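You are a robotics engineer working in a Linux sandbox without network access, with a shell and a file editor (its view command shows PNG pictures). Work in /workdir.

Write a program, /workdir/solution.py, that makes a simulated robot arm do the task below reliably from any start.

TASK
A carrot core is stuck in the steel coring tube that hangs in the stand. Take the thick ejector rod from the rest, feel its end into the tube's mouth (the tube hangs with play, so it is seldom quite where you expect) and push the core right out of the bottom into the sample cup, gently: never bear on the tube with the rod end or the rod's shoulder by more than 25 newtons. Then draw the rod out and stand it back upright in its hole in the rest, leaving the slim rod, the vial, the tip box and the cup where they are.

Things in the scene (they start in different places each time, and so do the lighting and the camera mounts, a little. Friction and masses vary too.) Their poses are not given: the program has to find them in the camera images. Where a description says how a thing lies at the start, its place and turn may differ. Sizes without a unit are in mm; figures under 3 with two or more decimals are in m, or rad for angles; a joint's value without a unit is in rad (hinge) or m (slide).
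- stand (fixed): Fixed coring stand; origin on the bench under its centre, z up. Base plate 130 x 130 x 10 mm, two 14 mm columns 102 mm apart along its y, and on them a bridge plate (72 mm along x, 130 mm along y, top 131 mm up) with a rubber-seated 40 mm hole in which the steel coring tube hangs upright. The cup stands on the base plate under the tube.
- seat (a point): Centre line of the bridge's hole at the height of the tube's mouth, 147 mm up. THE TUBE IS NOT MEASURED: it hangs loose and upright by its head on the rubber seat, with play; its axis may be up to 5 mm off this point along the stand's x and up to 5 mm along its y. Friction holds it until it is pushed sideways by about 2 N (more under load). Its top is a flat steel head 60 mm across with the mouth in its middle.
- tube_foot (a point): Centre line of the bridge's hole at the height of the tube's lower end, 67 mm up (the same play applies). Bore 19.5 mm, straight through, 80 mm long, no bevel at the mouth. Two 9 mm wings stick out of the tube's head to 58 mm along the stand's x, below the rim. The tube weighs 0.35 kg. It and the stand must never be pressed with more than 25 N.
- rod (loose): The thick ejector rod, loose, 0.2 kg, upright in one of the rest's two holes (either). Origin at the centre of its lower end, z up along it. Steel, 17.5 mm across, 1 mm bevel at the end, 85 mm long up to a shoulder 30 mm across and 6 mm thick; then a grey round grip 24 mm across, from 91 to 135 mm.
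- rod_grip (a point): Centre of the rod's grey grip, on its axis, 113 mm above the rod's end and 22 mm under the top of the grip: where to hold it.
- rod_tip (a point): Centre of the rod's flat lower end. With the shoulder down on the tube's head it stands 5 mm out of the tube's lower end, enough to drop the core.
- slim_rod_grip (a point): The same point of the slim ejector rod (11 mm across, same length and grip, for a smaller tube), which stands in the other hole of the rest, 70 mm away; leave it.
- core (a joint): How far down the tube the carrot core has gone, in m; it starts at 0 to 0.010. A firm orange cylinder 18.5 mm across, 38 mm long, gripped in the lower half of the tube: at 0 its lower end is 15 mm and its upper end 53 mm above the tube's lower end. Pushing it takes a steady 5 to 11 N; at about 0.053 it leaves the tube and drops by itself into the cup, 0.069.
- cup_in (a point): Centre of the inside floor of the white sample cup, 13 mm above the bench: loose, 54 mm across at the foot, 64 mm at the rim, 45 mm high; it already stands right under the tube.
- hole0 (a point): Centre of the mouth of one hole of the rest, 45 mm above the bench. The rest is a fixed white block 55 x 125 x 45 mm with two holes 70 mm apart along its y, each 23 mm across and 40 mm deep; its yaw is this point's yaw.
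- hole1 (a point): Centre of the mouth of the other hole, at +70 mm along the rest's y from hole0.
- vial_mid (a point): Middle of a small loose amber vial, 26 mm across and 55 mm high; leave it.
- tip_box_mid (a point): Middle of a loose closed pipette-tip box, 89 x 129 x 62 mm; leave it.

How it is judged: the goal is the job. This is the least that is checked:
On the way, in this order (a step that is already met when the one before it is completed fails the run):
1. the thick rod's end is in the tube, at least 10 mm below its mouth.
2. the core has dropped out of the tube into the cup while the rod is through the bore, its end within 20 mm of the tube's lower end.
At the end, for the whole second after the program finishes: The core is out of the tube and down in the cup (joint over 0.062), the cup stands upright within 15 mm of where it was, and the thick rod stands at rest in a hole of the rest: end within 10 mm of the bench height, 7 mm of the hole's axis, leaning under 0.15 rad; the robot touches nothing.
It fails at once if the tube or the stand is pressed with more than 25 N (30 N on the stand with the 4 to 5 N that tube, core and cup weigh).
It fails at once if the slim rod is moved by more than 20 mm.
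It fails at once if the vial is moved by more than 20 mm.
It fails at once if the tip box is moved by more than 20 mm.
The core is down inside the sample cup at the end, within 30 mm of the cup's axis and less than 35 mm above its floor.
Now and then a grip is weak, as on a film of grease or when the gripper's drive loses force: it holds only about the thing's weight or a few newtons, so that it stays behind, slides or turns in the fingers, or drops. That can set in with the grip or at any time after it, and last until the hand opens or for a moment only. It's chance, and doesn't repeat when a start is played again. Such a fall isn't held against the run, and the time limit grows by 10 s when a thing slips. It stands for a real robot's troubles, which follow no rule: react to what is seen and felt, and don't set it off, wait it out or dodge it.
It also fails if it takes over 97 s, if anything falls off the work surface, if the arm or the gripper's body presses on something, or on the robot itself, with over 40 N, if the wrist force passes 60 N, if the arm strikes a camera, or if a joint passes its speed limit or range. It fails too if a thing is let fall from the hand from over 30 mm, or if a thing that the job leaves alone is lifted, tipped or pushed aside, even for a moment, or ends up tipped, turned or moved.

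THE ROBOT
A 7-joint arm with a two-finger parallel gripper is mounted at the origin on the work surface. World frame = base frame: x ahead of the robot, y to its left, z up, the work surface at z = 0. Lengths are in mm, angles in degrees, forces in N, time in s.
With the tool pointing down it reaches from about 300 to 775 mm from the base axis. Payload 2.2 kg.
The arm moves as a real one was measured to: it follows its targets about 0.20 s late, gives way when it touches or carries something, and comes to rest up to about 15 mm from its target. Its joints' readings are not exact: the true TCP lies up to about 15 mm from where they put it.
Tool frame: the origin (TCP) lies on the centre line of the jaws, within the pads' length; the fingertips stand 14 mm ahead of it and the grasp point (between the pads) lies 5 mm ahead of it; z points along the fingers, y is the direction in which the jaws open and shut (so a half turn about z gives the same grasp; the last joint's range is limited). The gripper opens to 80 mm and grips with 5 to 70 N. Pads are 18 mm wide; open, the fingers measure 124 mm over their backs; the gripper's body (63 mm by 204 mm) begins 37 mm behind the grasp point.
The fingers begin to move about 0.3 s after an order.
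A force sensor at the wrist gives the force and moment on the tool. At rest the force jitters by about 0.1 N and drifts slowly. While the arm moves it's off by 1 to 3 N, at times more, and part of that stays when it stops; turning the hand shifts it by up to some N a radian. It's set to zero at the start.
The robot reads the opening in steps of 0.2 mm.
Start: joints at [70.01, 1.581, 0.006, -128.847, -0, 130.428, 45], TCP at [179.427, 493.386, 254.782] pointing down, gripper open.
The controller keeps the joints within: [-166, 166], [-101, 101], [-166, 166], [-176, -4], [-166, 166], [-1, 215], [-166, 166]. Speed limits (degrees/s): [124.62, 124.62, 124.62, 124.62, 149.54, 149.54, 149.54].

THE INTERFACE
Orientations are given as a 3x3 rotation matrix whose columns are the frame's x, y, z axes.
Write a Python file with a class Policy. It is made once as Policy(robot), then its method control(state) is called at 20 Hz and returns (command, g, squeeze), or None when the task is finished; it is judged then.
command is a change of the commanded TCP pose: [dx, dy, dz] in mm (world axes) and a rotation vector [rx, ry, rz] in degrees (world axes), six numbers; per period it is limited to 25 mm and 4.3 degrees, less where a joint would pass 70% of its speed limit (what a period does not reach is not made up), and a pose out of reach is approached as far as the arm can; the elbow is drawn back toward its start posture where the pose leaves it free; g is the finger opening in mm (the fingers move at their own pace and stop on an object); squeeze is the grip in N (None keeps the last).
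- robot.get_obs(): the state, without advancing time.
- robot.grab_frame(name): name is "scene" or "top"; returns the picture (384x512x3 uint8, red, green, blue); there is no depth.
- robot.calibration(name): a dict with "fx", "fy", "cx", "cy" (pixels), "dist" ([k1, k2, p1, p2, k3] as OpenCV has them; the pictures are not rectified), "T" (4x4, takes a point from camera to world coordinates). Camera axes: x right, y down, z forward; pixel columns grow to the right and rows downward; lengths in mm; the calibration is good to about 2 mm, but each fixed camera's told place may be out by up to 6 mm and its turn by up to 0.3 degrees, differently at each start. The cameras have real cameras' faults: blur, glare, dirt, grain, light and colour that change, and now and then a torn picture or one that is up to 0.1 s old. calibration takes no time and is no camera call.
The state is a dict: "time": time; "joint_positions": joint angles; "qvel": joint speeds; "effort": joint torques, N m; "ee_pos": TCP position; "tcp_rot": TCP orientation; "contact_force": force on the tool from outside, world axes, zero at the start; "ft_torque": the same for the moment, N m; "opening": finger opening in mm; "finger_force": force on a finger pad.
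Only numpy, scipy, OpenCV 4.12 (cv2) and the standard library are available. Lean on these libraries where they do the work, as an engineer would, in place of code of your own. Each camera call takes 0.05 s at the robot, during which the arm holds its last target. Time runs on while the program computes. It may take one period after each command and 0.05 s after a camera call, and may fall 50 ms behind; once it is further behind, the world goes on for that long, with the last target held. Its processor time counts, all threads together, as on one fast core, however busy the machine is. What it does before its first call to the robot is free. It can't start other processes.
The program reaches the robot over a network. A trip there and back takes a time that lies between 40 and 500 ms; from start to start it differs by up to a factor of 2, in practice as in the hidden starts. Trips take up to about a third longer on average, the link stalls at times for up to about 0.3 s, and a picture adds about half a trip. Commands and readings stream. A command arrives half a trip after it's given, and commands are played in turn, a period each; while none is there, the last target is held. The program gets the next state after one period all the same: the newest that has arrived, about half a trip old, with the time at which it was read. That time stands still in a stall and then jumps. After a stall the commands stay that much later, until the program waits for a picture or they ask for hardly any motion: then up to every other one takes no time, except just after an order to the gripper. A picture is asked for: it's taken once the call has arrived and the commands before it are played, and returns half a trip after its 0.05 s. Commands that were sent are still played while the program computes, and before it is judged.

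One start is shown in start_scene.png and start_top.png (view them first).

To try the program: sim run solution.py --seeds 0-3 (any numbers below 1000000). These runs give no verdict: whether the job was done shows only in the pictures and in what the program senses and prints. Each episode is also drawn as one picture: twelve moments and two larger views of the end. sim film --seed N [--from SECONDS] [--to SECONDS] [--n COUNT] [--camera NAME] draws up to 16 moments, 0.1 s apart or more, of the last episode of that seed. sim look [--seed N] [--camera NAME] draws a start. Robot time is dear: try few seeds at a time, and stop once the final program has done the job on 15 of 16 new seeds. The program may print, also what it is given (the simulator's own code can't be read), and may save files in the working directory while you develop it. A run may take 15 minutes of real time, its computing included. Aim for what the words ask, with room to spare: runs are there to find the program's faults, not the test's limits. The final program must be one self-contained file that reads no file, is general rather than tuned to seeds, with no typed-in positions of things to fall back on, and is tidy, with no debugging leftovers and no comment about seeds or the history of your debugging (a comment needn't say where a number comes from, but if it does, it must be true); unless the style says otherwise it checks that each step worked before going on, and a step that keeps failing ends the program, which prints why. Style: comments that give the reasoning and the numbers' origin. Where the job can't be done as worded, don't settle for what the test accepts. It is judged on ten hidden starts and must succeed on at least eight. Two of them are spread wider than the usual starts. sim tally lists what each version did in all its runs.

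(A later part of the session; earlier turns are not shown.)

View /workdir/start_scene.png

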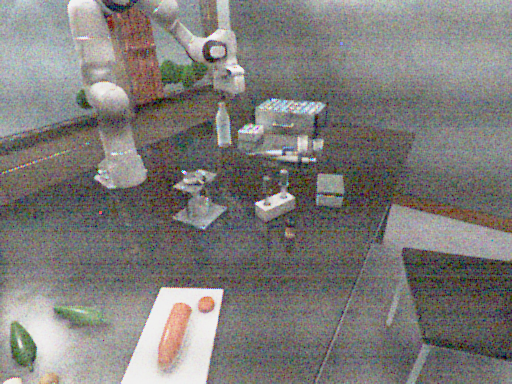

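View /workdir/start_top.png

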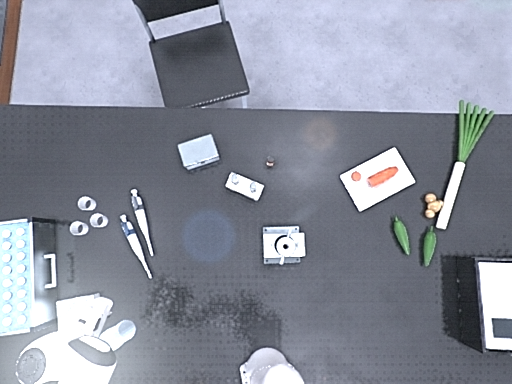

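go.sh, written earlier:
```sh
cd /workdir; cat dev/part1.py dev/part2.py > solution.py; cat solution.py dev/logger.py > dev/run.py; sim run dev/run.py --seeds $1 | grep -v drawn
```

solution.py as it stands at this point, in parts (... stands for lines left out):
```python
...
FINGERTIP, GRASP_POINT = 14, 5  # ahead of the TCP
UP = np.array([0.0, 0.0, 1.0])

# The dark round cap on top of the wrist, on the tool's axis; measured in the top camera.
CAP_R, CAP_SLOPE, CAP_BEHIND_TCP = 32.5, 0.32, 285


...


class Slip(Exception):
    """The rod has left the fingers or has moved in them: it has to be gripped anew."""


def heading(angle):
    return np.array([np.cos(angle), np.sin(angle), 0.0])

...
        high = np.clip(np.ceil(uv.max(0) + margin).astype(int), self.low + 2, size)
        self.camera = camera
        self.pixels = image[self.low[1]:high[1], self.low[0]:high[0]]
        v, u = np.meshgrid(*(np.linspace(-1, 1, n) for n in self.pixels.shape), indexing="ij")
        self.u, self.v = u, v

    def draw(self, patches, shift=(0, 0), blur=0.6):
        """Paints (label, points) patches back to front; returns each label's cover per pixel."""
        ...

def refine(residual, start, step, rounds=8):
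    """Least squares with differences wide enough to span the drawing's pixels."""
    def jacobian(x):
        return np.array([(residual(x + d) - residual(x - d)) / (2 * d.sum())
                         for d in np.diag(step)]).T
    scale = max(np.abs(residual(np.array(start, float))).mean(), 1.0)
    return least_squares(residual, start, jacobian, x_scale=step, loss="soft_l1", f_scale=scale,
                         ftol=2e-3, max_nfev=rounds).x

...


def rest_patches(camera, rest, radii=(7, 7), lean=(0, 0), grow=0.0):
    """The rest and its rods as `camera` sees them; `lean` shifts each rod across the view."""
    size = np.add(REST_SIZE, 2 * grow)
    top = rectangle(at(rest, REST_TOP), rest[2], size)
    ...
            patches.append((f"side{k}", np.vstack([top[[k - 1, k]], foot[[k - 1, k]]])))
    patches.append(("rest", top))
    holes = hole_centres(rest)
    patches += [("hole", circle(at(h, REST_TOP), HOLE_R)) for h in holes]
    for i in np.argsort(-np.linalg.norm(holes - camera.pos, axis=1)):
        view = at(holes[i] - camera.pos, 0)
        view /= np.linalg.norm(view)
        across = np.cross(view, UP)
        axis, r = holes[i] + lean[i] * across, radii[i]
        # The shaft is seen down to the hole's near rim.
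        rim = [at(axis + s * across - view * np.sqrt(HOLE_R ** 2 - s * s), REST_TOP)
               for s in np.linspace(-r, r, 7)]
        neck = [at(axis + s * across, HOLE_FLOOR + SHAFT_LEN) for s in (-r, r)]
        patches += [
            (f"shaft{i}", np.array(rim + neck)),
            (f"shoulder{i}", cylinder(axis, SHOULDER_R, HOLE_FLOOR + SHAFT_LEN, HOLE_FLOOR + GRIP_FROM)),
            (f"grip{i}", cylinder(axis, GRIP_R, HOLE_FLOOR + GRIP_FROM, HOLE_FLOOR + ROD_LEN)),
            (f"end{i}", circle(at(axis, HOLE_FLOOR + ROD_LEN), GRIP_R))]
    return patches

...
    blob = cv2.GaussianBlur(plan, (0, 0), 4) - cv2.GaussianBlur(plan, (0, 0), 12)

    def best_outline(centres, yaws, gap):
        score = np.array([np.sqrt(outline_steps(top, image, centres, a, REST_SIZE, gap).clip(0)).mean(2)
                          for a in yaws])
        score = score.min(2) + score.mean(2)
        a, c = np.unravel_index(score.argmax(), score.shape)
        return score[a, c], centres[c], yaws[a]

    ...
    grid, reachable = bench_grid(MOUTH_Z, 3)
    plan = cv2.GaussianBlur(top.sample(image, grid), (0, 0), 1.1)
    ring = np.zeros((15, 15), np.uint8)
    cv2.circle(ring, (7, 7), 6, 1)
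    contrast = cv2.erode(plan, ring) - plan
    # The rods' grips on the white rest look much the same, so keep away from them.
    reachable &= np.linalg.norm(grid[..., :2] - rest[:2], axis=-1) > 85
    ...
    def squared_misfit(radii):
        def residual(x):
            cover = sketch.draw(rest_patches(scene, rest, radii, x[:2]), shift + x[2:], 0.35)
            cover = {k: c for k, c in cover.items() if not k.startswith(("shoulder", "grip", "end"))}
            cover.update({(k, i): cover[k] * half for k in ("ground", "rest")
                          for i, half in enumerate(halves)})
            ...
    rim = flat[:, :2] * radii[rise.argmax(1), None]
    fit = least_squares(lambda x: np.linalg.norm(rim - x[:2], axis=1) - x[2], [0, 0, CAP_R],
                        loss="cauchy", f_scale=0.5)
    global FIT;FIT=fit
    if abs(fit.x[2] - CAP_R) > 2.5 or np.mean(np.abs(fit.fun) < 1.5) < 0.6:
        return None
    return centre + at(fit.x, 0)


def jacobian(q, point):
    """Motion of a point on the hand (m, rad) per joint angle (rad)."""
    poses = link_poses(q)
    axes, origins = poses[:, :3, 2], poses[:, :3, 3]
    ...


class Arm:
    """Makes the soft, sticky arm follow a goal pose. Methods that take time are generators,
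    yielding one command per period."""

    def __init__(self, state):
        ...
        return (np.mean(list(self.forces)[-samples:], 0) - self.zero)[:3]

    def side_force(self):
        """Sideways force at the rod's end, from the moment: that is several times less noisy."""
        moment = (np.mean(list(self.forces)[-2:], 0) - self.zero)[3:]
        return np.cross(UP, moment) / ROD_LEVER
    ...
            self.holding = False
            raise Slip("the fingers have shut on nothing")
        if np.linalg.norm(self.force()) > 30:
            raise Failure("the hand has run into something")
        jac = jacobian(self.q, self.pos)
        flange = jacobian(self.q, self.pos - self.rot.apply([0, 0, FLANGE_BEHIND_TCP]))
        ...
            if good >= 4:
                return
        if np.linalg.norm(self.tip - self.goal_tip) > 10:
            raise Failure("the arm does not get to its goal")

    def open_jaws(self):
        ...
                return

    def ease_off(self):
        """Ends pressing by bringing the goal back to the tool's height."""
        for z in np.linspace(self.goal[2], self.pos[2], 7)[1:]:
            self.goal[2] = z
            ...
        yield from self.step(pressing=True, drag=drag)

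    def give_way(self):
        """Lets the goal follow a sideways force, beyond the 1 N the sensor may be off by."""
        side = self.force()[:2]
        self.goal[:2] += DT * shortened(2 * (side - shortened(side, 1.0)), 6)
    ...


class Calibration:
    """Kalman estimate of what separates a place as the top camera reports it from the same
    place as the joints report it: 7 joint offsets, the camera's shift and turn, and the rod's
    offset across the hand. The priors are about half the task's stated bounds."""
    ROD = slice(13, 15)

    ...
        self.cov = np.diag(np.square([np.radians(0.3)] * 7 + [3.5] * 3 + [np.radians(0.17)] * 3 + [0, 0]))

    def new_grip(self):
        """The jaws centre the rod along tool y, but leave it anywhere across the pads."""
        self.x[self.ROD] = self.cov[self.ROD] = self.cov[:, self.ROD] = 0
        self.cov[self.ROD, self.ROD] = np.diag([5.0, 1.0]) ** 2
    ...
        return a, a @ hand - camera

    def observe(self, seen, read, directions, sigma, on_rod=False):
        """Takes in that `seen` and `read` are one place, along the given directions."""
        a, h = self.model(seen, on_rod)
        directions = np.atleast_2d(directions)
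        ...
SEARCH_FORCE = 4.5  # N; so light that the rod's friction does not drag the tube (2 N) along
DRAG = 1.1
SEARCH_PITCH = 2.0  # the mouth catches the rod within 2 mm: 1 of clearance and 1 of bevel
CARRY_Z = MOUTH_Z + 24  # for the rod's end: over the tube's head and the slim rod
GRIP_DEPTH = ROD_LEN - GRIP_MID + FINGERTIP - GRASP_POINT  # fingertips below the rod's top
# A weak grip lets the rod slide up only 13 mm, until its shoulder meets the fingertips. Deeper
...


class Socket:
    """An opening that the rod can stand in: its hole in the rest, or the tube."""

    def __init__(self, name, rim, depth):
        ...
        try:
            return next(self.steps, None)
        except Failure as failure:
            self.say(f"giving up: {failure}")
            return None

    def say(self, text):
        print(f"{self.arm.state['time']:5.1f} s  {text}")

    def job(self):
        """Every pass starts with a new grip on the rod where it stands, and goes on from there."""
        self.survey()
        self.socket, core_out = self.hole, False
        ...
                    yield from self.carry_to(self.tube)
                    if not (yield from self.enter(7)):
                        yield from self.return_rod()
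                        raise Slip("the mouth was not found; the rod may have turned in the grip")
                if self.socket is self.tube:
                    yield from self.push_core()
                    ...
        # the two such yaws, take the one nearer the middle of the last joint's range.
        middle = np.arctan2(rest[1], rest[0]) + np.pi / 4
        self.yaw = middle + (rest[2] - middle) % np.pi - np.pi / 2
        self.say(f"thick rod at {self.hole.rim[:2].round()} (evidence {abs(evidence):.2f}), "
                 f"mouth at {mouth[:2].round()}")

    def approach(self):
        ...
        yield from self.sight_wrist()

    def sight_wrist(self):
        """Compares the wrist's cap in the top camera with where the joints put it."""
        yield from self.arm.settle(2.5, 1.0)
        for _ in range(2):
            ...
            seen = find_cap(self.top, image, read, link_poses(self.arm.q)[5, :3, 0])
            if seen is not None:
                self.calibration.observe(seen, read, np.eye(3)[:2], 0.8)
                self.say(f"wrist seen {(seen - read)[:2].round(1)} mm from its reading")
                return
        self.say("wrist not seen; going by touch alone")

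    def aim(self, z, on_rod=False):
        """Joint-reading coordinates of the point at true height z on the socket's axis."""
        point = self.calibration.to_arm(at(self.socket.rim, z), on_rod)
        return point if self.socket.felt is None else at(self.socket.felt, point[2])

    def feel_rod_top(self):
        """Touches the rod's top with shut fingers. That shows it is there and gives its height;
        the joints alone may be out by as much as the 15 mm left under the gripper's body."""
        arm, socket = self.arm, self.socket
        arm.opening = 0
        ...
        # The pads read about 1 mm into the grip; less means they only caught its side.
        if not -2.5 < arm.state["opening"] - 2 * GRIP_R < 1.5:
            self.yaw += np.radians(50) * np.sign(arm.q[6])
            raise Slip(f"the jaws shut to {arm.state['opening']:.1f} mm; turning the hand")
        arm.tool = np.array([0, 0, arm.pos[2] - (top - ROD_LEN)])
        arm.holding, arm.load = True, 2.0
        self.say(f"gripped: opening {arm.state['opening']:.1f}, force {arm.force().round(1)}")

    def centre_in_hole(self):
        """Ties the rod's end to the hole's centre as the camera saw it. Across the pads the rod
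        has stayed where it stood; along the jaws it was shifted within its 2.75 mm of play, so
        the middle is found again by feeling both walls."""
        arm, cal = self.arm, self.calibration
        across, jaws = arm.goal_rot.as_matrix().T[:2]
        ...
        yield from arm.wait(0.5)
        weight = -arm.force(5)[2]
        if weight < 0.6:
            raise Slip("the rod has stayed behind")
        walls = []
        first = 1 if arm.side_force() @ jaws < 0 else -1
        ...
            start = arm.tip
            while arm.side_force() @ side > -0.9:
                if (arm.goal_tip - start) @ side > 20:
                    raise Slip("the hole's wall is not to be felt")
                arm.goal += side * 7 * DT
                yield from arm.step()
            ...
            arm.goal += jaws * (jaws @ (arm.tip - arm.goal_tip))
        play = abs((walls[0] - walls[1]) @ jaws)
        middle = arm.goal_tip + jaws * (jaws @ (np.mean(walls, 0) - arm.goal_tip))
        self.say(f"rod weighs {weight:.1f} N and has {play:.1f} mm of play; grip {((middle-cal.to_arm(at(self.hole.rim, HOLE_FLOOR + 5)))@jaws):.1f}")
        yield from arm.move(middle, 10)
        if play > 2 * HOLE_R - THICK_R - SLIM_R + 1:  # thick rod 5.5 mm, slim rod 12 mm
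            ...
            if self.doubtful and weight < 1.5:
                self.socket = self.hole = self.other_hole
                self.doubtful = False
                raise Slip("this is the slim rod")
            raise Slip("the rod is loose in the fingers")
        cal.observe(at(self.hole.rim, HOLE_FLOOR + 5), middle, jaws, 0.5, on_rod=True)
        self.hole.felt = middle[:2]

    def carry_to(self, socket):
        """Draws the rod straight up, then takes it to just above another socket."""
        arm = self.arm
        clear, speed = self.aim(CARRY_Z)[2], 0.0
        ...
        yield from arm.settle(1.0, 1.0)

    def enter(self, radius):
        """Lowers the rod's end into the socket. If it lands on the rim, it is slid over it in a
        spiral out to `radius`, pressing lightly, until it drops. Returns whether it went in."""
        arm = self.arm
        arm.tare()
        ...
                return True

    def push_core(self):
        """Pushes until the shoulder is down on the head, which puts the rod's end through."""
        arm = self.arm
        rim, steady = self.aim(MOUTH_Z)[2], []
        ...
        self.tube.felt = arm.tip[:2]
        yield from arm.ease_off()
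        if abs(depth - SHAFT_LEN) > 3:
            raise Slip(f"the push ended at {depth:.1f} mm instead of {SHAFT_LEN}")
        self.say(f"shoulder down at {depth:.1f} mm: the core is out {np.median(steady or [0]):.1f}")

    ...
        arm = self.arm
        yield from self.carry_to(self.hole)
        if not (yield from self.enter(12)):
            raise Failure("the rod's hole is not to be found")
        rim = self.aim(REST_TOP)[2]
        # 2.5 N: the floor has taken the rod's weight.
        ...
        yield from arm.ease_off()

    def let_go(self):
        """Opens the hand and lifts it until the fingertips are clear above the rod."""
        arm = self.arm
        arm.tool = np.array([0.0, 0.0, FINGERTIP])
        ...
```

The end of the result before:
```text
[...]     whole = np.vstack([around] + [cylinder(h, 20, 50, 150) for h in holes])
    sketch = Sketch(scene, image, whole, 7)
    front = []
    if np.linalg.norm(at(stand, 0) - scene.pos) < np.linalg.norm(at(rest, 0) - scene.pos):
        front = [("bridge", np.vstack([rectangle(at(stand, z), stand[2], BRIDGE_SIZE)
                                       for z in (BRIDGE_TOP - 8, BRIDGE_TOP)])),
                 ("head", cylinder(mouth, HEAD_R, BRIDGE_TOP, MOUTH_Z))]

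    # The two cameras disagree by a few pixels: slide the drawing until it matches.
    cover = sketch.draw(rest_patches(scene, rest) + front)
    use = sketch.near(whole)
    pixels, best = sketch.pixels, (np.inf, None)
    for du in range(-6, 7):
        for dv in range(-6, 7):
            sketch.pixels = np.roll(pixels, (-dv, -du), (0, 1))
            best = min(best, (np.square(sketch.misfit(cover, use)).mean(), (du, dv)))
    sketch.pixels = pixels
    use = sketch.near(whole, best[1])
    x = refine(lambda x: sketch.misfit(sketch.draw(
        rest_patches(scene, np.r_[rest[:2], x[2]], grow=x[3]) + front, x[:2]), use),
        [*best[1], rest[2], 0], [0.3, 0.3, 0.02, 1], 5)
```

```bash
cd /workdir; cat dev/part1.py dev/part2.py > dev/run.py; cat >> dev/run.py <<'E'

_B=Policy
class Policy(_B):
    def job(s):
        s.survey();s.socket=s.hole;yield from s.approach();yield from s.grasp();arm=s.arm
        yield from arm.move(arm.goal_tip+8*UP,10);yield from arm.wait(.4)
        ac=arm.goal_rot.as_matrix()[:,0];p0=arm.tip;o=[]
        for i in range(64):
            arm.goal+=ac*.2;yield from arm.step()
            if i%4==0:o.append((round(float((arm.tip-p0)@ac),1),round(float(-arm.side_force()@ac),2)))
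        print(o)
E
sim run dev/run.py --seeds 3-5 | grep -v drawn
```

```text
seed 3: ran (17.85 s, 0.33 s of it while the program computed)
  peaks (forces smoothed over 0.04 s; joint_speed as a share of its limit): {'wrist_N': 5.47, 'joint_speed': 0.38}
  printed:
      0.0 s  thick rod at [457. 177.] (evidence 0.86), mouth at [ 554. -123.]
      5.0 s  wrist seen [ 0.5 -4.2] mm from its reading
      7.4 s  rod's top felt +6.5 mm from where expected
     11.9 s  gripped: opening 22.8, force [-0.2 -0.3  0.9]
    [(-0.1, 0.03), (-0.0, 0.01), (0.2, 0.02), (2.3, -0.01), (3.3, 0.54), (3.2, 0.34), (3.6, 0.67), (4.2, 1.42), (4.4, 1.57), (4.7, 1.74), (4.7, 1.74), (5.0, 2.17), (5.1, 2.31), (5.9, 3.17), (6.2, 3.54), (6.6, 3.99)]
seed 4: ran (17.08 s, 0.47 s of it while the program computed)
  peaks (forces smoothed over 0.04 s; joint_speed as a share of its limit): {'wrist_N': 5.07, 'joint_speed': 0.35}
  printed:
      0.0 s  thick rod at [530. 182.] (evidence 1.07), mouth at [589. -94.]
      5.4 s  wrist seen [-3.2 -1.6] mm from its reading
      7.4 s  rod's top felt +7.1 mm from where expected
     11.3 s  gripped: opening 22.8, force [-0.7 -0.1  2.9]
    [(-0.2, -0.06), (-0.9, 0.04), (1.6, -0.02), (2.5, 0.33), (2.2, -0.01), (2.4, 0.18), (2.8, 0.53), (3.3, 1.0), (3.6, 1.15), (4.2, 1.8), (4.2, 1.91), (4.5, 2.19), (4.9, 2.67), (5.1, 2.97), (5.3, 3.27), (6.0, 3.97)]
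seed 5: ran (18.88 s, 0.54 s of it while the program computed)
  peaks (forces smoothed over 0.04 s; joint_speed as a share of its limit): {'wrist_N': 5.19, 'joint_speed': 0.31}
  printed:
      0.0 s  thick rod at [502. 112.] (evidence 0.15), mouth at [ 645. -147.]
      6.1 s  wrist seen [-1.  -1.7] mm from its reading
      8.4 s  rod's top felt +6.9 mm from where expected
     13.0 s  gripped: opening 22.8, force [-0.7  0.1  1.3]
    [(0.0, 0.02), (0.1, -0.01), (1.2, -0.02), (2.2, 0.06), (2.2, 0.09), (2.5, 0.06), (3.7, 0.68), (3.9, 0.68), (4.3, 1.09), (4.7, 1.61), (5.1, 1.96), (5.4, 2.4), (5.7, 2.74), (5.9, 3.06), (6.2, 3.38), (6.4, 3.66)]
3 run
```

```bash
cd /workdir; python3 - <<'E'
def rep(a,b):
    global s
    assert a in s,a;s=s.replace(a,b)
s=open('dev/part1.py').read()
rep("    global FIT;FIT=fit\n","")
rep('''# The dark round cap on top of the wrist, on the tool's axis; measured in the top camera.
CAP_R, CAP_SLOPE, CAP_BEHIND_TCP = 32.5, 0.32, 285''','''# The dark cap on top of the wrist: round in plan, on the tool's axis, cut at a slope. Fitted to
# top-camera pictures of it and to where touch then found the hand to be.
CAP_R, CAP_SLOPE, CAP_BEHIND_TCP = 32.5, 0.32, 287''')
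rep('''def heading(angle):''','''class Lost(Slip):
    """The rod is no longer between the fingers."""


def heading(angle):''')
rep('"""The rod has left the fingers or has moved in them: it has to be gripped anew."""','"""The grip is no good: the rod has to be let go where it stands and gripped anew."""')
rep('''        v, u = np.meshgrid(*(np.linspace(-1, 1, n) for n in self.pixels.shape), indexing="ij")
        self.u, self.v = u, v
''','''        self.u, self.v = np.meshgrid(*(np.linspace(-1, 1, n) for n in self.pixels.shape[::-1]))
''')
rep('''    def jacobian(x):
        return np.array([(residual''','''    def slopes(x):
        return np.array([(residual''')
rep("least_squares(residual, start, jacobian,","least_squares(residual, start, slopes,")
rep('''        patches += [
            (f"shaft{i}", np.array(rim + neck)),
            (f"shoulder{i}", cylinder(axis, SHOULDER_R, HOLE_FLOOR + SHAFT_LEN, HOLE_FLOOR + GRIP_FROM)),
            (f"grip{i}", cylinder(axis, GRIP_R, HOLE_FLOOR + GRIP_FROM, HOLE_FLOOR + ROD_LEN)),
            (f"end{i}", circle(at(axis, HOLE_FLOOR + ROD_LEN), GRIP_R))]
''','''        shoulder, grip, end = HOLE_FLOOR + np.array([SHAFT_LEN, GRIP_FROM, ROD_LEN])
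        patches += [(f"shaft{i}", np.array(rim + neck)),
                    (f"shoulder{i}", cylinder(axis, SHOULDER_R, shoulder, grip)),
                    (f"grip{i}", cylinder(axis, GRIP_R, grip, end)),
                    (f"end{i}", circle(at(axis, end), GRIP_R))]
''')
rep('''    """The rest and its rods as `camera` sees them; `lean` shifts each rod across the view."""''','''    """The rest and its rods as `camera` sees them. `lean` shifts each rod across the view; the
    default shaft radius lies between the thick and the slim one."""''')
rep('''        score = np.array([np.sqrt(outline_steps(top, image, centres, a, REST_SIZE, gap).clip(0)).mean(2)
                          for a in yaws])
        score = score.min(2) + score.mean(2)
''','''        steps = np.array([outline_steps(top, image, centres, a, REST_SIZE, gap) for a in yaws])
        sides = np.sqrt(steps.clip(0)).mean(3)  # the root keeps one glaring edge from deciding
        score = sides.min(2) + sides.mean(2)
''')
rep("    cv2.circle(ring, (7, 7), 6, 1)\n","    cv2.circle(ring, (7, 7), 6, 1)  # 18 mm out, well on the head's flat top\n")
rep('''cover = {k: c for k, c in cover.items() if not k.startswith(("shoulder", "grip", "end"))}''','''cover = {k: c for k, c in cover.items() if k[:-1] not in ("shoulder", "grip", "end")}''')
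open('dev/part1.py','w').write(s)
E
cat > dev/part2.py <<'E'

# ---------------------------------------------------------------------------------------------
# The arm
# ---------------------------------------------------------------------------------------------
DT = 0.05
JAWS_OPEN = 60  # 18 mm clear of the grip on each side
SQUEEZE = 70  # the most there is: only pad friction keeps the rod from turning
MAX_PUSH = 16  # N: the core's 11 and some friction, well under the 25 allowed
# Franka's published link table (a, d, twist), which reproduces the reported pose.
LINKS = [(0, 333, 0), (0, 0, -90), (0, 316, 90), (82.5, 0, 90), (-82.5, 384, -90), (0, 0, 90),
         (88, 0, 90)]
FLANGE_BEHIND_TCP = 98.6
# The arm acts as joint springs plus a Cartesian spring at the flange (SI units), about 0.6 N/mm
# at the tool. These values match its reported torques in free moves, the damping only roughly.
# Left alone, the friction stops the tool some 4 mm short of its target.
JOINT_K, FLANGE_K = np.diag([40, 30, 50, 25, 35, 25, 10]), np.diag([400] * 3 + [15] * 3)
JOINT_D, FLANGE_D = np.diag([4, 6, 5, 5, 3, 2, 1]), np.diag([37] * 3 + [2] * 3)
FRICTION = np.array([0.6, 0.92, 0.55, 0.8, 0.82, 0.56, 0.38])
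SAG = 1.4  # N; the same moves show a weight at the hand that the controller does not carry
# Joint error (degrees) at which friction is fully compensated: under 1 mm at the tool.
FRICTION_WIDTH = 0.05 * np.array([1, 1, 1, 1.3, 3, 3, 5])
ROD_LEVER = 0.32  # m; measured ratio of wrist moment to sideways force at the held rod's end
LAG = 5  # periods from a command to the reading that shows it, as measured


def link_poses(q):
    poses = [np.eye(4)]
    for (a, d, twist), angle in zip(LINKS, q):
        ct, st = np.cos(np.radians(twist)), np.sin(np.radians(twist))
        c, s = np.cos(angle), np.sin(angle)
        poses.append(poses[-1] @ np.array([[c, -s, 0, a], [s * ct, c * ct, -st, -d * st],
                                           [s * st, c * st, ct, d * ct], [0, 0, 0, 1]]))
    return np.array(poses[1:])


def jacobian(q, point):
    """Motion of a point on the hand (m, rad) per joint angle (rad)."""
    poses = link_poses(q)
    axes, origins = poses[:, :3, 2], poses[:, :3, 3]
    return np.hstack([np.cross(axes, point - origins) / 1000, axes]).T


def pointing_down(yaw):
    return Rotation.from_matrix(np.array([heading(yaw), heading(yaw - np.pi / 2), -UP]).T)


def shortened(vector, limit):
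    return vector * min(1.0, limit / max(np.linalg.norm(vector), 1e-9))


def periods(seconds, error=None):
    """Counts off the periods of a step; a loop that uses them all up raises `error`, if given."""
    yield from range(round(seconds / DT))
    if error is not None:
        raise error


class Arm:
    """Makes the soft, sticky arm follow a goal pose. Methods that take time are generators,
    yielding one command per period."""

    def __init__(self, state):
        self.wrenches, self.heights = deque(maxlen=6), deque(maxlen=12)
        self.read(state)
        self.goal, self.goal_rot = self.pos.copy(), self.rot
        self.target, self.target_rot = self.pos.copy(), self.rot
        self.past = deque([(self.pos.copy(), self.rot)] * (LAG + 1), maxlen=LAG + 1)
        self.trim = np.zeros(7)  # integral part of the joint torques
        self.elbow_drift = np.zeros(7)
        self.zero = np.zeros(6)
        self.opening = 0.0
        self.empty_hand()

    def empty_hand(self):
        self.reach = FINGERTIP  # from the TCP to the working end, the "tip"
        self.load = 0.0  # N carried

    def read(self, state):
        # While the link stalls the same reading comes again; it must not count as standing still.
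        self.fresh = not self.wrenches or state["time"] > self.state["time"]
        self.state = state
        self.q = np.radians(state["joint_positions"])
        self.pos = np.array(state["ee_pos"], float)
        self.rot = Rotation.from_matrix(state["tcp_rot"])
        if self.fresh:
            self.wrenches.append(np.r_[state["contact_force"], state["ft_torque"]])
            self.heights.append(self.pos[2])

    @property
    def tip(self):
        return self.pos + self.rot.apply(self.reach * UP)

    @property
    def goal_tip(self):
        return self.goal + self.goal_rot.apply(self.reach * UP)

    def tare(self):
        self.zero = np.mean(self.wrenches, 0)

    def wrench(self, samples):
        return np.mean(list(self.wrenches)[-samples:], 0) - self.zero

    def force(self, samples=2):
        return self.wrench(samples)[:3]

    def side_force(self):
        """Sideways force at the rod's end, from the moment: that is several times less noisy."""
        return np.cross(UP, self.wrench(2)[3:]) / ROD_LEVER

    def blocked(self, force, samples=12):
        """Whether something has stopped the descent and resists with more than `force`."""
        return self.force()[2] > force and np.ptp(list(self.heights)[-samples:]) < 0.4

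    def step(self, pressing=False, drag=(0, 0)):
        """One period. The joint torques that the goal calls for are turned into an offset of the
        target. When `pressing`, the goal's depth below the tool becomes a purely vertical force
        at the tip; the bare springs would make it a sideways slide and a tilt as well. `drag` is
        a sideways force to add at the tip."""
        if self.load and self.state["opening"] < 2 * GRIP_R - 5:
            raise Lost("the rod has slipped out of the fingers")
        if np.linalg.norm(self.force()) > 30:
            raise Failure("the hand has run into something")
        jac = jacobian(self.q, self.pos)
        inverse = np.linalg.pinv(jac)
        flange = jacobian(self.q, self.pos - self.rot.apply(FLANGE_BEHIND_TCP * UP))
        stiffness = JOINT_K + flange.T @ FLANGE_K @ flange
        *sideways, lift = jacobian(self.q, self.tip)[:3]
        torque = lift * (SAG + self.load) + np.dot(drag, sideways)

        spring = 1 / (1000 * lift @ np.linalg.solve(stiffness, lift))  # vertical, N/mm
        if pressing:
            # However late or wrong the force readings, the spring is never wound up much
            # further than MAX_PUSH; 3 mm allows for the lag of a steady push.
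            self.goal[2] = max(self.goal[2], self.pos[2] - MAX_PUSH / spring - 3)
        last, last_rot = self.past[-1]
        self.past.append((self.goal.copy(), self.goal_rot))
        due, due_rot = self.past[0]
        miss, anchor = due - self.pos, self.goal.copy()
        if pressing:
            torque += lift * spring * miss[2]
            anchor[2] -= miss[2]
            miss[2] = 0
        error = inverse @ np.r_[miss / 1000, (due_rot * self.rot.inv()).as_rotvec()]
        speed = inverse @ np.r_[(self.goal - last) / 1000,
                                (self.goal_rot * last_rot.inv()).as_rotvec()] / DT

        # Friction is met in the direction each joint has to go in the next 0.2 s. That includes
        # the elbow's drift back to its start posture; leaving it out sets the arm swinging.
        measured = np.radians(self.state["qvel"])
        self.elbow_drift += 0.3 * (measured - inverse @ jac @ measured - self.elbow_drift)
        ahead = np.degrees(error + 0.2 * (speed + self.elbow_drift))
        torque += FRICTION * np.clip(ahead / FRICTION_WIDTH, -1, 1)
        # The error of a fast move is mostly lag, that of a sliding tip is friction at the tip:
        # integrating either only brings overshoot.
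        slow = np.linalg.norm(self.goal - due) < 6 and np.abs(speed).max() < 0.15
        if self.fresh and slow and not np.any(drag):
            self.trim = np.clip(self.trim + DT * stiffness @ error, -1.2, 1.2)
        torque += self.trim + (JOINT_D + flange.T @ FLANGE_D @ flange) @ speed

        offset = jac @ np.linalg.solve(stiffness, torque)
        # Stay inside the limits per period (25 mm, 4.3 degrees of the tool or of a joint), or
        # the target kept here would no longer be the robot's.
        shift = shortened(anchor + 1000 * offset[:3] - self.target, 22)
        turn = Rotation.from_rotvec(offset[3:]) * self.goal_rot * self.target_rot.inv()
        turn = shortened(turn.as_rotvec(), np.radians(4))
        excess = max(1.0, np.degrees(np.abs(inverse @ np.r_[shift / 1000, turn]).max()) / 4)
        self.target = self.target + shift / excess
        self.target_rot = Rotation.from_rotvec(turn / excess) * self.target_rot
        yield np.r_[shift, np.degrees(turn)] / excess, self.opening, SQUEEZE

    def wait(self, seconds):
        for _ in periods(seconds):
            yield from self.step()

    def move(self, tip, speed, rot=None, arch=0.0):
        """A smooth straight move of the tip at a mean speed in mm/s, arched upward if asked."""
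        rot = self.goal_rot if rot is None else rot
        start, start_rot = self.goal.copy(), self.goal_rot
        way, turn = tip - rot.apply(self.reach * UP) - start, (rot * start_rot.inv()).as_rotvec()
        seconds = max(np.linalg.norm(way) / speed, np.degrees(np.linalg.norm(turn)) / 35, 0.3)
        for t in np.linspace(0, 1, int(seconds / DT) + 1)[1:]:
            s = t * t * (3 - 2 * t)
            self.goal = start + s * way + arch * np.sin(np.pi * s) * UP
            self.goal_rot = Rotation.from_rotvec(s * turn) * start_rot
            yield from self.step()

    def settle(self, tolerance, timeout):
        """Waits until the tip has stayed within `tolerance` of its goal for 0.2 s. After the
        timeout 10 mm will do, since touch makes up for that much."""
        good = 0
        for i in periods(timeout + 3, Failure("the arm does not get to its goal")):
            yield from self.step()
            miss = np.linalg.norm(self.tip - self.goal_tip)
            good = good + self.fresh if miss < tolerance else 0
            if good >= 4 or (i * DT > timeout and miss < 10):
                return

    def press(self, force, speed, drag=(0, 0)):
        """One period of going down at up to `speed` while the resistance is under `force`. With
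        the arm's spring, 2.5 mm/s per N closes the loop in 0.7 s: slow enough for the lag."""
        if self.fresh:
            self.goal[2] -= DT * np.clip(2.5 * (force - self.force()[2]), -15, speed)
        yield from self.step(pressing=True, drag=drag)

    def ease_off(self):
        """Ends pressing by bringing the goal back to the tool's height."""
        for z in np.linspace(self.goal[2], self.pos[2], 7)[1:]:
            self.goal[2] = z
            yield from self.step(pressing=True)
        self.past.extend([(self.goal.copy(), self.goal_rot)] * LAG)

    def give_way(self):
        """Lets the goal follow a sideways force, beyond the 1 N the sensor may be off by."""
        side = self.force()[:2]
        self.goal[:2] += DT * self.fresh * shortened(2 * (side - shortened(side, 1.0)), 6)

    def touch_down(self, lowest):
        """Descends until something resists (True) or the tip is down at `lowest` (False). At
        15 mm/s the lag adds only 3 N before the contact is noticed."""
        for _ in periods(15, Failure("the arm does not go down")):
            if self.blocked(1.5, 3):
                return True
            if self.tip[2] < lowest:
                return False
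            yield from self.press(9, 15)

    def set_jaws(self, opening):
        self.opening = opening
        for _ in periods(3, Failure("the fingers do not move")):
            if abs(self.state["opening"] - opening) < 10:
                return
            yield from self.step()

    def clamp(self):
        """Shuts the fingers until they stop, following the force of the one that touches first."""
        self.opening = 0.0
        readings = deque(maxlen=5)
        for _ in periods(3):
            self.give_way()
            yield from self.step()
            if self.fresh:
                readings.append(self.state["opening"])
            if len(readings) == 5 and max(readings) < 2 * GRIP_R + 4 and np.ptp(readings) < 0.5:
                return


class Calibration:
    """Kalman estimate of what separates a place as the top camera reports it from the same
    place as the joints report it: 7 joint offsets, the camera's shift and turn, and the rod's
    offset across the hand. The spreads are about half the task's stated bounds."""
    # Degrees; the offsets that best explain where touch found rod and tube in trial runs.
    USUAL_OFFSETS = [0.04, 0.62, 0.11, -0.18, 0.67, -0.02, -0.1]
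    ROD = slice(13, 15)

    def __init__(self, arm, camera):
        self.arm, self.camera = arm, camera
        self.x = np.r_[np.radians(self.USUAL_OFFSETS), np.zeros(8)]
        self.cov = np.diag(np.r_[np.radians([0.3] * 7), [3.5] * 3, np.radians([0.17] * 3), 0, 0]) ** 2

    def new_grip(self):
        """The jaws centre the rod along tool y, but leave it anywhere across the pads."""
        self.x[self.ROD] = self.cov[self.ROD] = self.cov[:, self.ROD] = 0
        self.cov[self.ROD, self.ROD] = np.diag([5.0, 1.0]) ** 2

    def model(self, seen, on_rod):
        """(a, h) with a @ (seen - read) = h @ x. The rows are x and y, up to a slide along the
        camera's line of sight, and z."""
        ray = seen - self.camera.pos
        a = np.eye(3)
        a[:2, 2] = -ray[:2] / ray[2]
        hand = np.hstack([1000 * jacobian(self.arm.q, seen)[:3], np.zeros((3, 6)),
                          self.arm.rot.as_matrix()[:, :2] * on_rod])
        camera = np.zeros((3, 15))
        camera[:2, 7:13] = (a @ np.hstack([np.eye(3), np.cross(np.eye(3), ray).T]))[:2]
        return a, a @ hand - camera

    def observe(self, seen, read, directions, sigma, on_rod=False):
        """Takes in that `seen` and `read` are one place, along the given directions."""
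        a, h = self.model(seen, on_rod)
        directions = np.atleast_2d(directions)
        h, y = directions @ h, directions @ a @ (seen - read)
        gain = self.cov @ h.T @ np.linalg.inv(h @ self.cov @ h.T + sigma ** 2 * np.eye(len(h)))
        self.x = self.x + gain @ (y - h @ self.x)
        self.cov = self.cov - gain @ h @ self.cov

    def to_arm(self, seen, on_rod=False):
        """Joint-reading coordinates of a seen place; best when the hand is near it."""
        a, h = self.model(seen, on_rod)
        return seen - np.linalg.solve(a, h @ self.x)


# ---------------------------------------------------------------------------------------------
# The job
# ---------------------------------------------------------------------------------------------
# Sliding on the head under 4.5 N takes about 1 N (measured), too little to drag the tube along.
SEARCH_FORCE, SEARCH_DRAG, SEARCH_SPEED = 4.5, 1.1, 6
CARRY_Z = MOUTH_Z + 24  # for the rod's end: over the tube's head and the slim rod
GRIP_DEPTH = ROD_LEN - GRIP_MID + FINGERTIP - GRASP_POINT  # fingertips below the rod's top
MAX_SLIDE = ROD_LEN - GRIP_FROM - GRIP_DEPTH  # then the shoulder meets the fingertips: 13 mm
CORE_DEPTH = 27  # the least distance from the mouth down to the core
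SURELY_IN = MAX_SLIDE + 5  # a descent this deep cannot be the rod sliding up in a weak grip


class Socket:
    """An opening that the rod can stand in: its hole in the rest, or the tube."""

    def __init__(self, name, rim, radius, depth, least_depth):
        self.name = name
        self.rim = rim  # centre of the opening as the top camera sees it
        self.catch = radius - THICK_R + 1  # how far off the rod's 1 mm bevel still finds it
        self.top = rim[2] + ROD_LEN - depth  # height of the rod's top when it is right down
        self.least_depth = least_depth  # how deep a rod left in it is sure to stand
        self.felt = None  # xy in joint readings at which the hand has had the rod in it


class Policy:
    def __init__(self, robot):
        self.robot = robot
        self.top, self.scene = Camera(robot, "top"), Camera(robot, "scene")
        self.arm = None

    def control(self, state):
        if self.arm is None:
            self.arm = Arm(state)
            self.calibration = Calibration(self.arm, self.top)
            self.steps = self.job()
        self.arm.read(state)
        try:
            return next(self.steps, None)
        except Failure as failure:
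            self.say(f"giving up: {failure}")
            return None

    def say(self, text):
        print(f"{self.arm.state['time']:5.1f} s  {text}")

    def job(self):
        """Every pass starts with a new grip on the rod where it stands, and goes on from there."""
        self.survey()
        yield from self.arm.move(at(self.hole.rim, self.hole.top + 35), 190,
                                 pointing_down(self.yaw), arch=50)
        yield from self.sight_wrist()
        core_out = False
        for _ in range(5):
            try:
                yield from self.grasp()
                if self.socket is self.hole and not core_out:
                    yield from self.centre_in_hole()
                    yield from self.carry_to(self.tube)
                    if not (yield from self.enter()):
                        yield from self.return_rod()
                        raise Slip("the mouth was not found; the rod may have turned in the grip")
                if self.socket is self.tube:
                    yield from self.push_core()
                    core_out = True
                    self.check_squeeze()
                    yield from self.return_rod()
                yield from self.let_go()
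                self.say("done: the core is out and the rod stands in the rest")
                return
            except Lost as slip:
                self.say(f"{slip}; looking for it below the hand")
                self.locate_lost_rod()
            except Slip as slip:
                self.say(f"{slip}; gripping anew")
                yield from self.let_go()
        raise Failure("five grips on the rod have failed")

    def survey(self):
        image = self.top.picture(4)
        rest = find_rest(self.top, image)
        mouth, stand = find_stand(self.top, image, rest)
        evidence = thick_rod_evidence(self.scene, self.scene.picture(5), rest, stand, mouth)
        depth = REST_TOP - HOLE_FLOOR
        holes = [Socket("hole", at(h, REST_TOP), HOLE_R, depth, depth) for h in hole_centres(rest)]
        self.hole, self.other_hole = holes if evidence >= 0 else holes[::-1]
        self.doubtful = abs(evidence) < 0.4  # clear views give about 1
        self.tube = Socket("tube", mouth, MOUTH_R, SHAFT_LEN, CORE_DEPTH)
        self.socket = self.hole
        # The jaws close across the row of rods, which keeps the hand clear of the slim one. Of
        # the two such yaws, take the one nearer the middle of the last joint's range.
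        middle = np.arctan2(rest[1], rest[0]) + np.pi / 4
        self.yaw = self.best_yaw = middle + (rest[2] - middle) % np.pi - np.pi / 2
        self.say(f"thick rod at {self.hole.rim[:2].round()} (evidence {abs(evidence):.2f}), "
                 f"mouth at {mouth[:2].round()}")

    def sight_wrist(self):
        """Compares the wrist's cap in the top camera with where the joints put it."""
        arm = self.arm
        yield from arm.settle(2.5, 1.0)
        for _ in range(2):
            image = self.top.picture(2)
            arm.read(self.robot.get_obs())
            read = arm.pos - arm.rot.apply(CAP_BEHIND_TCP * UP)
            seen = find_cap(self.top, image, read, link_poses(arm.q)[5, :3, 0])
            if seen is not None:
                self.calibration.observe(seen, read, np.eye(3)[:2], 0.8)
                self.say(f"wrist seen {(seen - read)[:2].round(1)} mm from its reading")
                return
        self.say("wrist not seen; going by touch alone")

    def aim(self, z, on_rod=False):
        """Joint-reading coordinates of the point at true height z on the socket's axis."""
        point = self.calibration.to_arm(at(self.socket.rim, z), on_rod)
        return point if self.socket.felt is None else at(self.socket.felt, point[2])

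    def feel_rod_top(self):
        """Touches the rod's top with shut fingers. That shows it is there and gives its height;
        the joints alone may be out by as much as the 15 mm left under the gripper's body."""
        arm, socket = self.arm, self.socket
        arm.opening = 0.0
        highest = socket.rim[2] + ROD_LEN - socket.least_depth
        start = self.aim(highest + 16)
        yield from arm.move(start, 50, pointing_down(self.yaw))
        yield from arm.set_jaws(0.0)
        yield from arm.settle(1.5, 1.0)
        arm.tare()
        found = yield from arm.touch_down(self.aim(socket.top - 16)[2])
        touched = arm.tip
        yield from arm.ease_off()
        if not found:
            yield from arm.move(start, 60)
            raise Failure(f"no rod is standing in the {socket.name}")
        self.say(f"rod's top felt {touched[2] - self.aim(socket.top)[2]:+.1f} mm from the "
                 f"expected height in the {socket.name}")
        if socket is self.hole:
            self.calibration.observe(at(socket.rim, socket.top), touched, UP, 0.5)
        yield from arm.move(arm.goal_tip + 4 * UP, 20)
        return touched[2]

    def grasp(self):
        arm, socket = self.arm, self.socket
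        if socket is self.hole and socket.felt is not None:
            # The height is known by now, and open jaws also catch a rod that was left leaning.
            arm.opening = JAWS_OPEN
            top = self.aim(socket.top)[2]
            yield from arm.move(self.aim(socket.top + 12), 70, pointing_down(self.yaw))
        else:
            top = yield from self.feel_rod_top()
        yield from arm.set_jaws(JAWS_OPEN)
        yield from arm.move(at(self.aim(socket.top - GRIP_DEPTH), top - GRIP_DEPTH), 35)
        yield from arm.settle(0.8, 1.5)
        arm.tare()
        socket.felt = arm.goal_tip[:2]
        yield from arm.clamp()
        # The pads give about 1 mm at full squeeze; any less means they only caught the rod's side.
        if abs(arm.state["opening"] - 2 * GRIP_R) > 2:
            # Turned jaws sweep it in from there; at 50 degrees they still clear the slim rod.
            self.yaw = self.best_yaw + np.radians(-50 if self.yaw > self.best_yaw else 50)
            raise Slip(f"the jaws shut to {arm.state['opening']:.1f} mm")
        arm.reach, arm.load = arm.pos[2] - (top - ROD_LEN), 2.0
        self.say(f"gripped: opening {arm.state['opening']:.1f} mm")

    def check_squeeze(self):
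        if self.arm.state["finger_force"] < SQUEEZE / 2:
            raise Slip(f"the squeeze is down to {self.arm.state['finger_force']:.0f} N")

    def centre_in_hole(self):
        """Ties the rod's end to the hole's centre as the camera saw it. Across the pads the rod
        has stayed where it stood; along the jaws it was shifted within its 2.75 mm of play, so
        the middle is found again by feeling both walls. Play and weight also check the grip."""
        arm, cal = self.arm, self.calibration
        across, jaws = arm.goal_rot.as_matrix().T[:2]
        cal.new_grip()
        cal.observe(at(self.hole.rim, HOLE_FLOOR), arm.tip, across, 0.8, on_rod=True)
        yield from arm.move(arm.goal_tip + 5 * UP, 10)
        yield from arm.wait(0.5)
        weight = -arm.force(5)[2]
        self.check_squeeze()
        if weight < 0.5:
            raise Slip("the rod has stayed behind")
        walls = []
        first = jaws if arm.side_force() @ jaws < 0 else -jaws
        for side in (first, -first):
            for _ in periods(3.5, Slip("the hole's wall is not to be felt")):
                if arm.side_force() @ side < -0.9:
                    break
                arm.goal += side * 7 * DT * arm.fresh
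                yield from arm.step()
            walls.append(arm.tip)
            arm.goal += jaws * (jaws @ (arm.tip - arm.goal_tip))
        play = abs((walls[0] - walls[1]) @ jaws)
        middle = arm.goal_tip + jaws * (jaws @ (np.mean(walls, 0) - arm.goal_tip))
        self.say(f"rod weighs {weight:.1f} N and has {play:.1f} mm of play")
        yield from arm.move(middle, 10)
        if play > 2 * HOLE_R - THICK_R - SLIM_R + 1:  # thick rod 5.5 mm, slim rod 12 mm
            yield from arm.move(middle - 5 * UP, 10)
            if self.doubtful and weight < 1.6:
                self.socket = self.hole = self.other_hole
                self.doubtful = False
                raise Slip("this is the slim rod")
            raise Slip("the rod is loose in the fingers")
        self.check_squeeze()
        cal.observe(at(self.hole.rim, HOLE_FLOOR + 5), middle, jaws, 0.5, on_rod=True)
        self.hole.felt = middle[:2]

    def carry_to(self, socket):
        """Draws the rod straight up, then takes it to just above another socket."""
        arm = self.arm
        clear, speed = self.aim(CARRY_Z)[2], 0.0
        for _ in periods(6, Failure("the rod does not come out")):
            if arm.goal_tip[2] < clear:
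                speed = min(speed + 10, 100, 20 + 5 * (clear - arm.goal_tip[2]))
                arm.goal[2] += speed * DT
            elif arm.tip[2] > clear - 12:
                break
            yield from arm.step()
        self.socket = socket
        yield from arm.move(self.aim(CARRY_Z, True), 170, arch=12)
        if socket is self.tube:
            yield from self.sight_wrist()
        yield from arm.move(self.aim(socket.rim[2] + 12, True), 100)
        yield from arm.settle(1.0, 1.0)

    def enter(self):
        """Lowers the rod's end into the socket. If it lands on the rim, it is slid over it in a
        spiral, pressing lightly, until it dips. Returns whether it went in."""
        arm, socket = self.arm, self.socket
        arm.tare()
        rim = self.aim(socket.rim[2])[2]
        centre, angle = arm.goal[:2].copy(), 0.0
        landed = yield from arm.touch_down(rim - 5)
        for _ in range(4):
            if landed:
                # The rim's height is known, so any difference is the rod having slid in the grip.
                self.say(f"landed {arm.tip[2] - rim:+.1f} mm from the expected height; searching")
                arm.reach += arm.tip[2] - rim
                # Turns one catch radius apart overlap by half, which covers the arm's wobble;
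                # 3.5 of them reach 7 mm round the mouth, over twice the aim's usual error.
                while arm.tip[2] > rim - 0.9 and angle < 3.5 * 2 * np.pi:
                    radius = socket.catch * angle / (2 * np.pi)
                    angle += SEARCH_SPEED * DT * arm.fresh / np.hypot(radius, 1.0)
                    arm.goal[:2] = centre + radius * heading(angle)[:2]
                    along = heading(angle + np.arctan(angle))[:2]
                    yield from arm.press(SEARCH_FORCE, 12, SEARCH_DRAG * along)
                if arm.tip[2] > rim - 0.9:
                    break
                arm.goal[:2] += (arm.tip - arm.goal_tip)[:2]
            # Let the bevel steer the rod in.
            for _ in periods(6):
                landed = arm.tip[2] > rim - SURELY_IN
                if not landed:
                    socket.felt = arm.tip[:2]
                    self.say(f"in the {socket.name}, {(socket.felt - centre).round(1)} mm from the aim")
                    return True
                if arm.blocked(6):
                    break
                arm.give_way()
                yield from arm.press(9, 18)
        yield from arm.ease_off()
        return False

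    def push_core(self):
        """Pushes until the shoulder is down on the head, which puts the rod's end through."""
        arm, tube = self.arm, self.tube
        rim, steady = self.aim(MOUTH_Z)[2], []
        for _ in periods(20):
            depth = rim - arm.tip[2]
            tube.least_depth = np.clip(depth - MAX_SLIDE, tube.least_depth, SHAFT_LEN)
            if 45 < depth < 70:
                steady.append(arm.force()[2])
            # A stop is the shoulder if it is at the right depth and harder than the core was;
            # anywhere else it has to be harder than any core.
            enough = MAX_PUSH - 3
            if depth > TUBE_LEN + 2:
                enough = min(enough, np.median(steady or [3]) + 2)
            if arm.blocked(enough):
                break
            arm.give_way()
            # When the core lets go, the arm's spring throws the shoulder at the head: creep.
            yield from arm.press(MAX_PUSH, 18 if depth < 70 else 6)
        tube.felt = arm.tip[:2]
        yield from arm.ease_off()
        if abs(depth - SHAFT_LEN) > 3:
            raise Slip(f"the push ended at {depth:.1f} mm instead of {SHAFT_LEN}")
        tube.least_depth = SHAFT_LEN
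        self.say(f"shoulder down at {depth:.1f} mm: the rod is through and the core is out")

    def return_rod(self):
        arm = self.arm
        yield from self.carry_to(self.hole)
        if not (yield from self.enter()):
            raise Failure("the rod's hole is not to be found")
        for _ in periods(6, Failure("the hole's floor is not to be felt")):
            if arm.blocked(2.5, 4):  # the floor has taken more than the rod's 2 N
                break
            arm.give_way()
            yield from arm.press(9, 18)
        depth = self.aim(REST_TOP)[2] - arm.tip[2]
        self.say(f"rod's end on the hole's floor, {depth:.1f} mm down")
        yield from arm.ease_off()

    def let_go(self):
        """Opens the hand and lifts it until the fingertips are clear above the rod."""
        arm = self.arm
        arm.empty_hand()
        arm.goal[:2] += (arm.tip - arm.goal_tip)[:2]
        yield from arm.set_jaws(JAWS_OPEN)
        yield from arm.move(arm.goal_tip + (GRIP_DEPTH + MAX_SLIDE + 12) * UP, 70)
        yield from arm.settle(3, 1.0)

    def locate_lost_rod(self):
        """A rod that slips out over a socket stays in it or drops back in; the next grasp finds
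        out. One lost between the two is lying somewhere, and is not picked up again."""
        def distance(socket):
            return np.linalg.norm(socket.rim[:2] - self.arm.pos[:2])

        self.arm.empty_hand()
        self.socket = min(self.hole, self.tube, key=distance)
        if distance(self.socket) > 35:
            raise Failure("the rod fell while it was carried between the rest and the tube")
E
bash dev/go.sh 26-31; awk 'length>100' solution.py
```

```text
seed 26: ran (47.88 s, 0.68 s of it while the program computed)
  peaks (forces smoothed over 0.04 s; joint_speed as a share of its limit): {'wrist_N': 4.3, 'joint_speed': 0.33}
  printed:
      0.0 s  thick rod at [615. 232.] (evidence 0.69), mouth at [ 466. -140.]
      6.3 s  wrist seen [-8.1 -4.4] mm from its reading
      8.9 s  rod's top felt -0.8 mm from the expected height in the hole
     13.8 s  gripped: opening 22.8 mm
     16.9 s  rod weighs 2.4 N and has 6.5 mm of play
     22.5 s  wrist seen [-5.1  6.1] mm from its reading
     25.1 s  landed -0.3 mm from the expected height; searching
     27.7 s  in the tube, [ 0.3 -2.2] mm from the aim
     33.2 s  shoulder down at 85.0 mm: the rod is through and the core is out
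     41.8 s  in the hole, [-0.1 -1.8] mm from the aim
     43.2 s  rod's end on the hole's floor, 39.6 mm down
     46.3 s  done: the core is out and the rod stands in the rest
    log 46672
seed 27: ran (46.9 s, 0.66 s of it while the program computed)
  peaks (forces smoothed over 0.04 s; joint_speed as a share of its limit): {'wrist_N': 5.1, 'joint_speed': 0.3}
  printed:
      0.0 s  thick rod at [452. 259.] (evidence 0.36), mouth at [ 474. -169.]
      5.1 s  wrist seen [ 0.8 -5.2] mm from its reading
      7.8 s  rod's top felt -0.2 mm from the expected height in the hole
     12.6 s  gripped: opening 22.8 mm
     15.7 s  rod weighs 1.7 N and has 6.7 mm of play
     21.6 s  wrist seen [2.1 4.6] mm from its reading
     24.1 s  landed -0.0 mm from the expected height; searching
     26.3 s  in the tube, [ 0.6 -2.2] mm from the aim
     32.2 s  shoulder down at 85.0 mm: the rod is through and the core is out
     40.9 s  in the hole, [-0.8 -0.5] mm from the aim
     42.2 s  rod's end on the hole's floor, 39.9 mm down
     45.4 s  done: the core is out and the rod stands in the rest
    log 43968
seed 28: ran (43.39 s, 0.55 s of it while the program computed)
  peaks (forces smoothed over 0.04 s; joint_speed as a share of its limit): {'wrist_N': 3.67, 'joint_speed': 0.34}
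  printed:
      0.0 s  thick rod at [650. 157.] (evidence 2.03), mouth at [682. -71.]
      6.4 s  wrist seen [-6.9  2.9] mm from its reading
      9.1 s  rod's top felt -0.3 mm from the expected height in the hole
     12.9 s  gripped: opening 22.8 mm
     16.0 s  rod weighs 2.0 N and has 6.5 mm of play
     20.9 s  wrist seen [-6.1  7.9] mm from its reading
     24.4 s  in the tube, [-0.2 -0.2] mm from the aim
     30.5 s  shoulder down at 85.0 mm: the rod is through and the core is out
     37.9 s  in the hole, [-0.9  0. ] mm from the aim
     39.3 s  rod's end on the hole's floor, 39.9 mm down
     41.9 s  done: the core is out and the rod stands in the rest
    log 46190
seed 29: ran (49.38 s, 0.57 s of it while the program computed)
  peaks (forces smoothed over 0.04 s; joint_speed as a share of its limit): {'wrist_N': 6.67, 'joint_speed': 0.38}
  printed:
      0.0 s  thick rod at [476. 186.] (evidence 1.07), mouth at [ 424. -161.]
      4.8 s  wrist seen [-0.4 -3.8] mm from its reading
      7.3 s  rod's top felt +0.0 mm from the expected height in the hole
     12.3 s  gripped: opening 23.0 mm
     14.9 s  rod weighs 2.3 N and has 7.5 mm of play
     20.4 s  wrist seen [3.9 5.6] mm from its reading
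     23.1 s  landed -0.1 mm from the expected height; searching
     27.8 s  landed -6.9 mm from the expected height; searching
     30.3 s  in the tube, [ 1.7 -1.8] mm from the aim
     35.9 s  shoulder down at 84.7 mm: the rod is through and the core is out
     44.0 s  in the hole, [ 0.2 -0.4] mm from the aim
     45.4 s  rod's end on the hole's floor, 39.2 mm down
     47.9 s  done: the core is out and the rod stands in the rest
    log 46615
seed 30: ran (42.63 s, 0.39 s of it while the program computed)
  peaks (forces smoothed over 0.04 s; joint_speed as a share of its limit): {'wrist_N': 3.85, 'joint_speed': 0.28}
  printed:
      0.0 s  thick rod at [515.  71.] (evidence 1.38), mouth at [592. -48.]
      5.6 s  wrist seen [-4.7 -2.6] mm from its reading
      8.4 s  rod's top felt +0.1 mm from the expected height in the hole
     12.1 s  gripped: opening 22.8 mm
     15.0 s  rod weighs 1.8 N and has 6.4 mm of play
     19.5 s  wrist seen [-6.2  1.7] mm from its reading
     22.0 s  landed +0.1 mm from the expected height; searching
     23.7 s  in the tube, [-1.2 -2.2] mm from the aim
     29.7 s  shoulder down at 85.0 mm: the rod is through and the core is out
     36.4 s  in the hole, [-0.4 -0.5] mm from the aim
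     38.0 s  rod's end on the hole's floor, 39.9 mm down
     41.0 s  done: the core is out and the rod stands in the rest
    log 44529
seed 31: ran (46.49 s, 0.34 s of it while the program computed)
  peaks (forces smoothed over 0.04 s; joint_speed as a share of its limit): {'wrist_N': 4.39, 'joint_speed': 0.33}
  printed:
      0.0 s  thick rod at [440. 103.] (evidence 1.49), mouth at [ 654. -155.]
      5.4 s  wrist seen [ 5.5 -0.3] mm from its reading
      8.0 s  rod's top felt +0.2 mm from the expected height in the hole
     13.1 s  gripped: opening 22.8 mm
     16.4 s  rod weighs 2.3 N and has 6.5 mm of play
     22.4 s  wrist seen [1.9 4.7] mm from its reading
     26.1 s  in the tube, [-0.3  0.5] mm from the aim
     32.4 s  shoulder down at 85.1 mm: the rod is through and the core is out
     40.4 s  in the hole, [-0.6 -0. ] mm from the aim
     41.8 s  rod's end on the hole's floor, 40.0 mm down
     44.9 s  done: the core is out and the rod stands in the rest
    log 44194
6 run
        self.cov = np.diag(np.r_[np.radians([0.3] * 7), [3.5] * 3, np.radians([0.17] * 3), 0, 0]) ** 2
                    self.say(f"in the {socket.name}, {(socket.felt - centre).round(1)} mm from the aim")
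```

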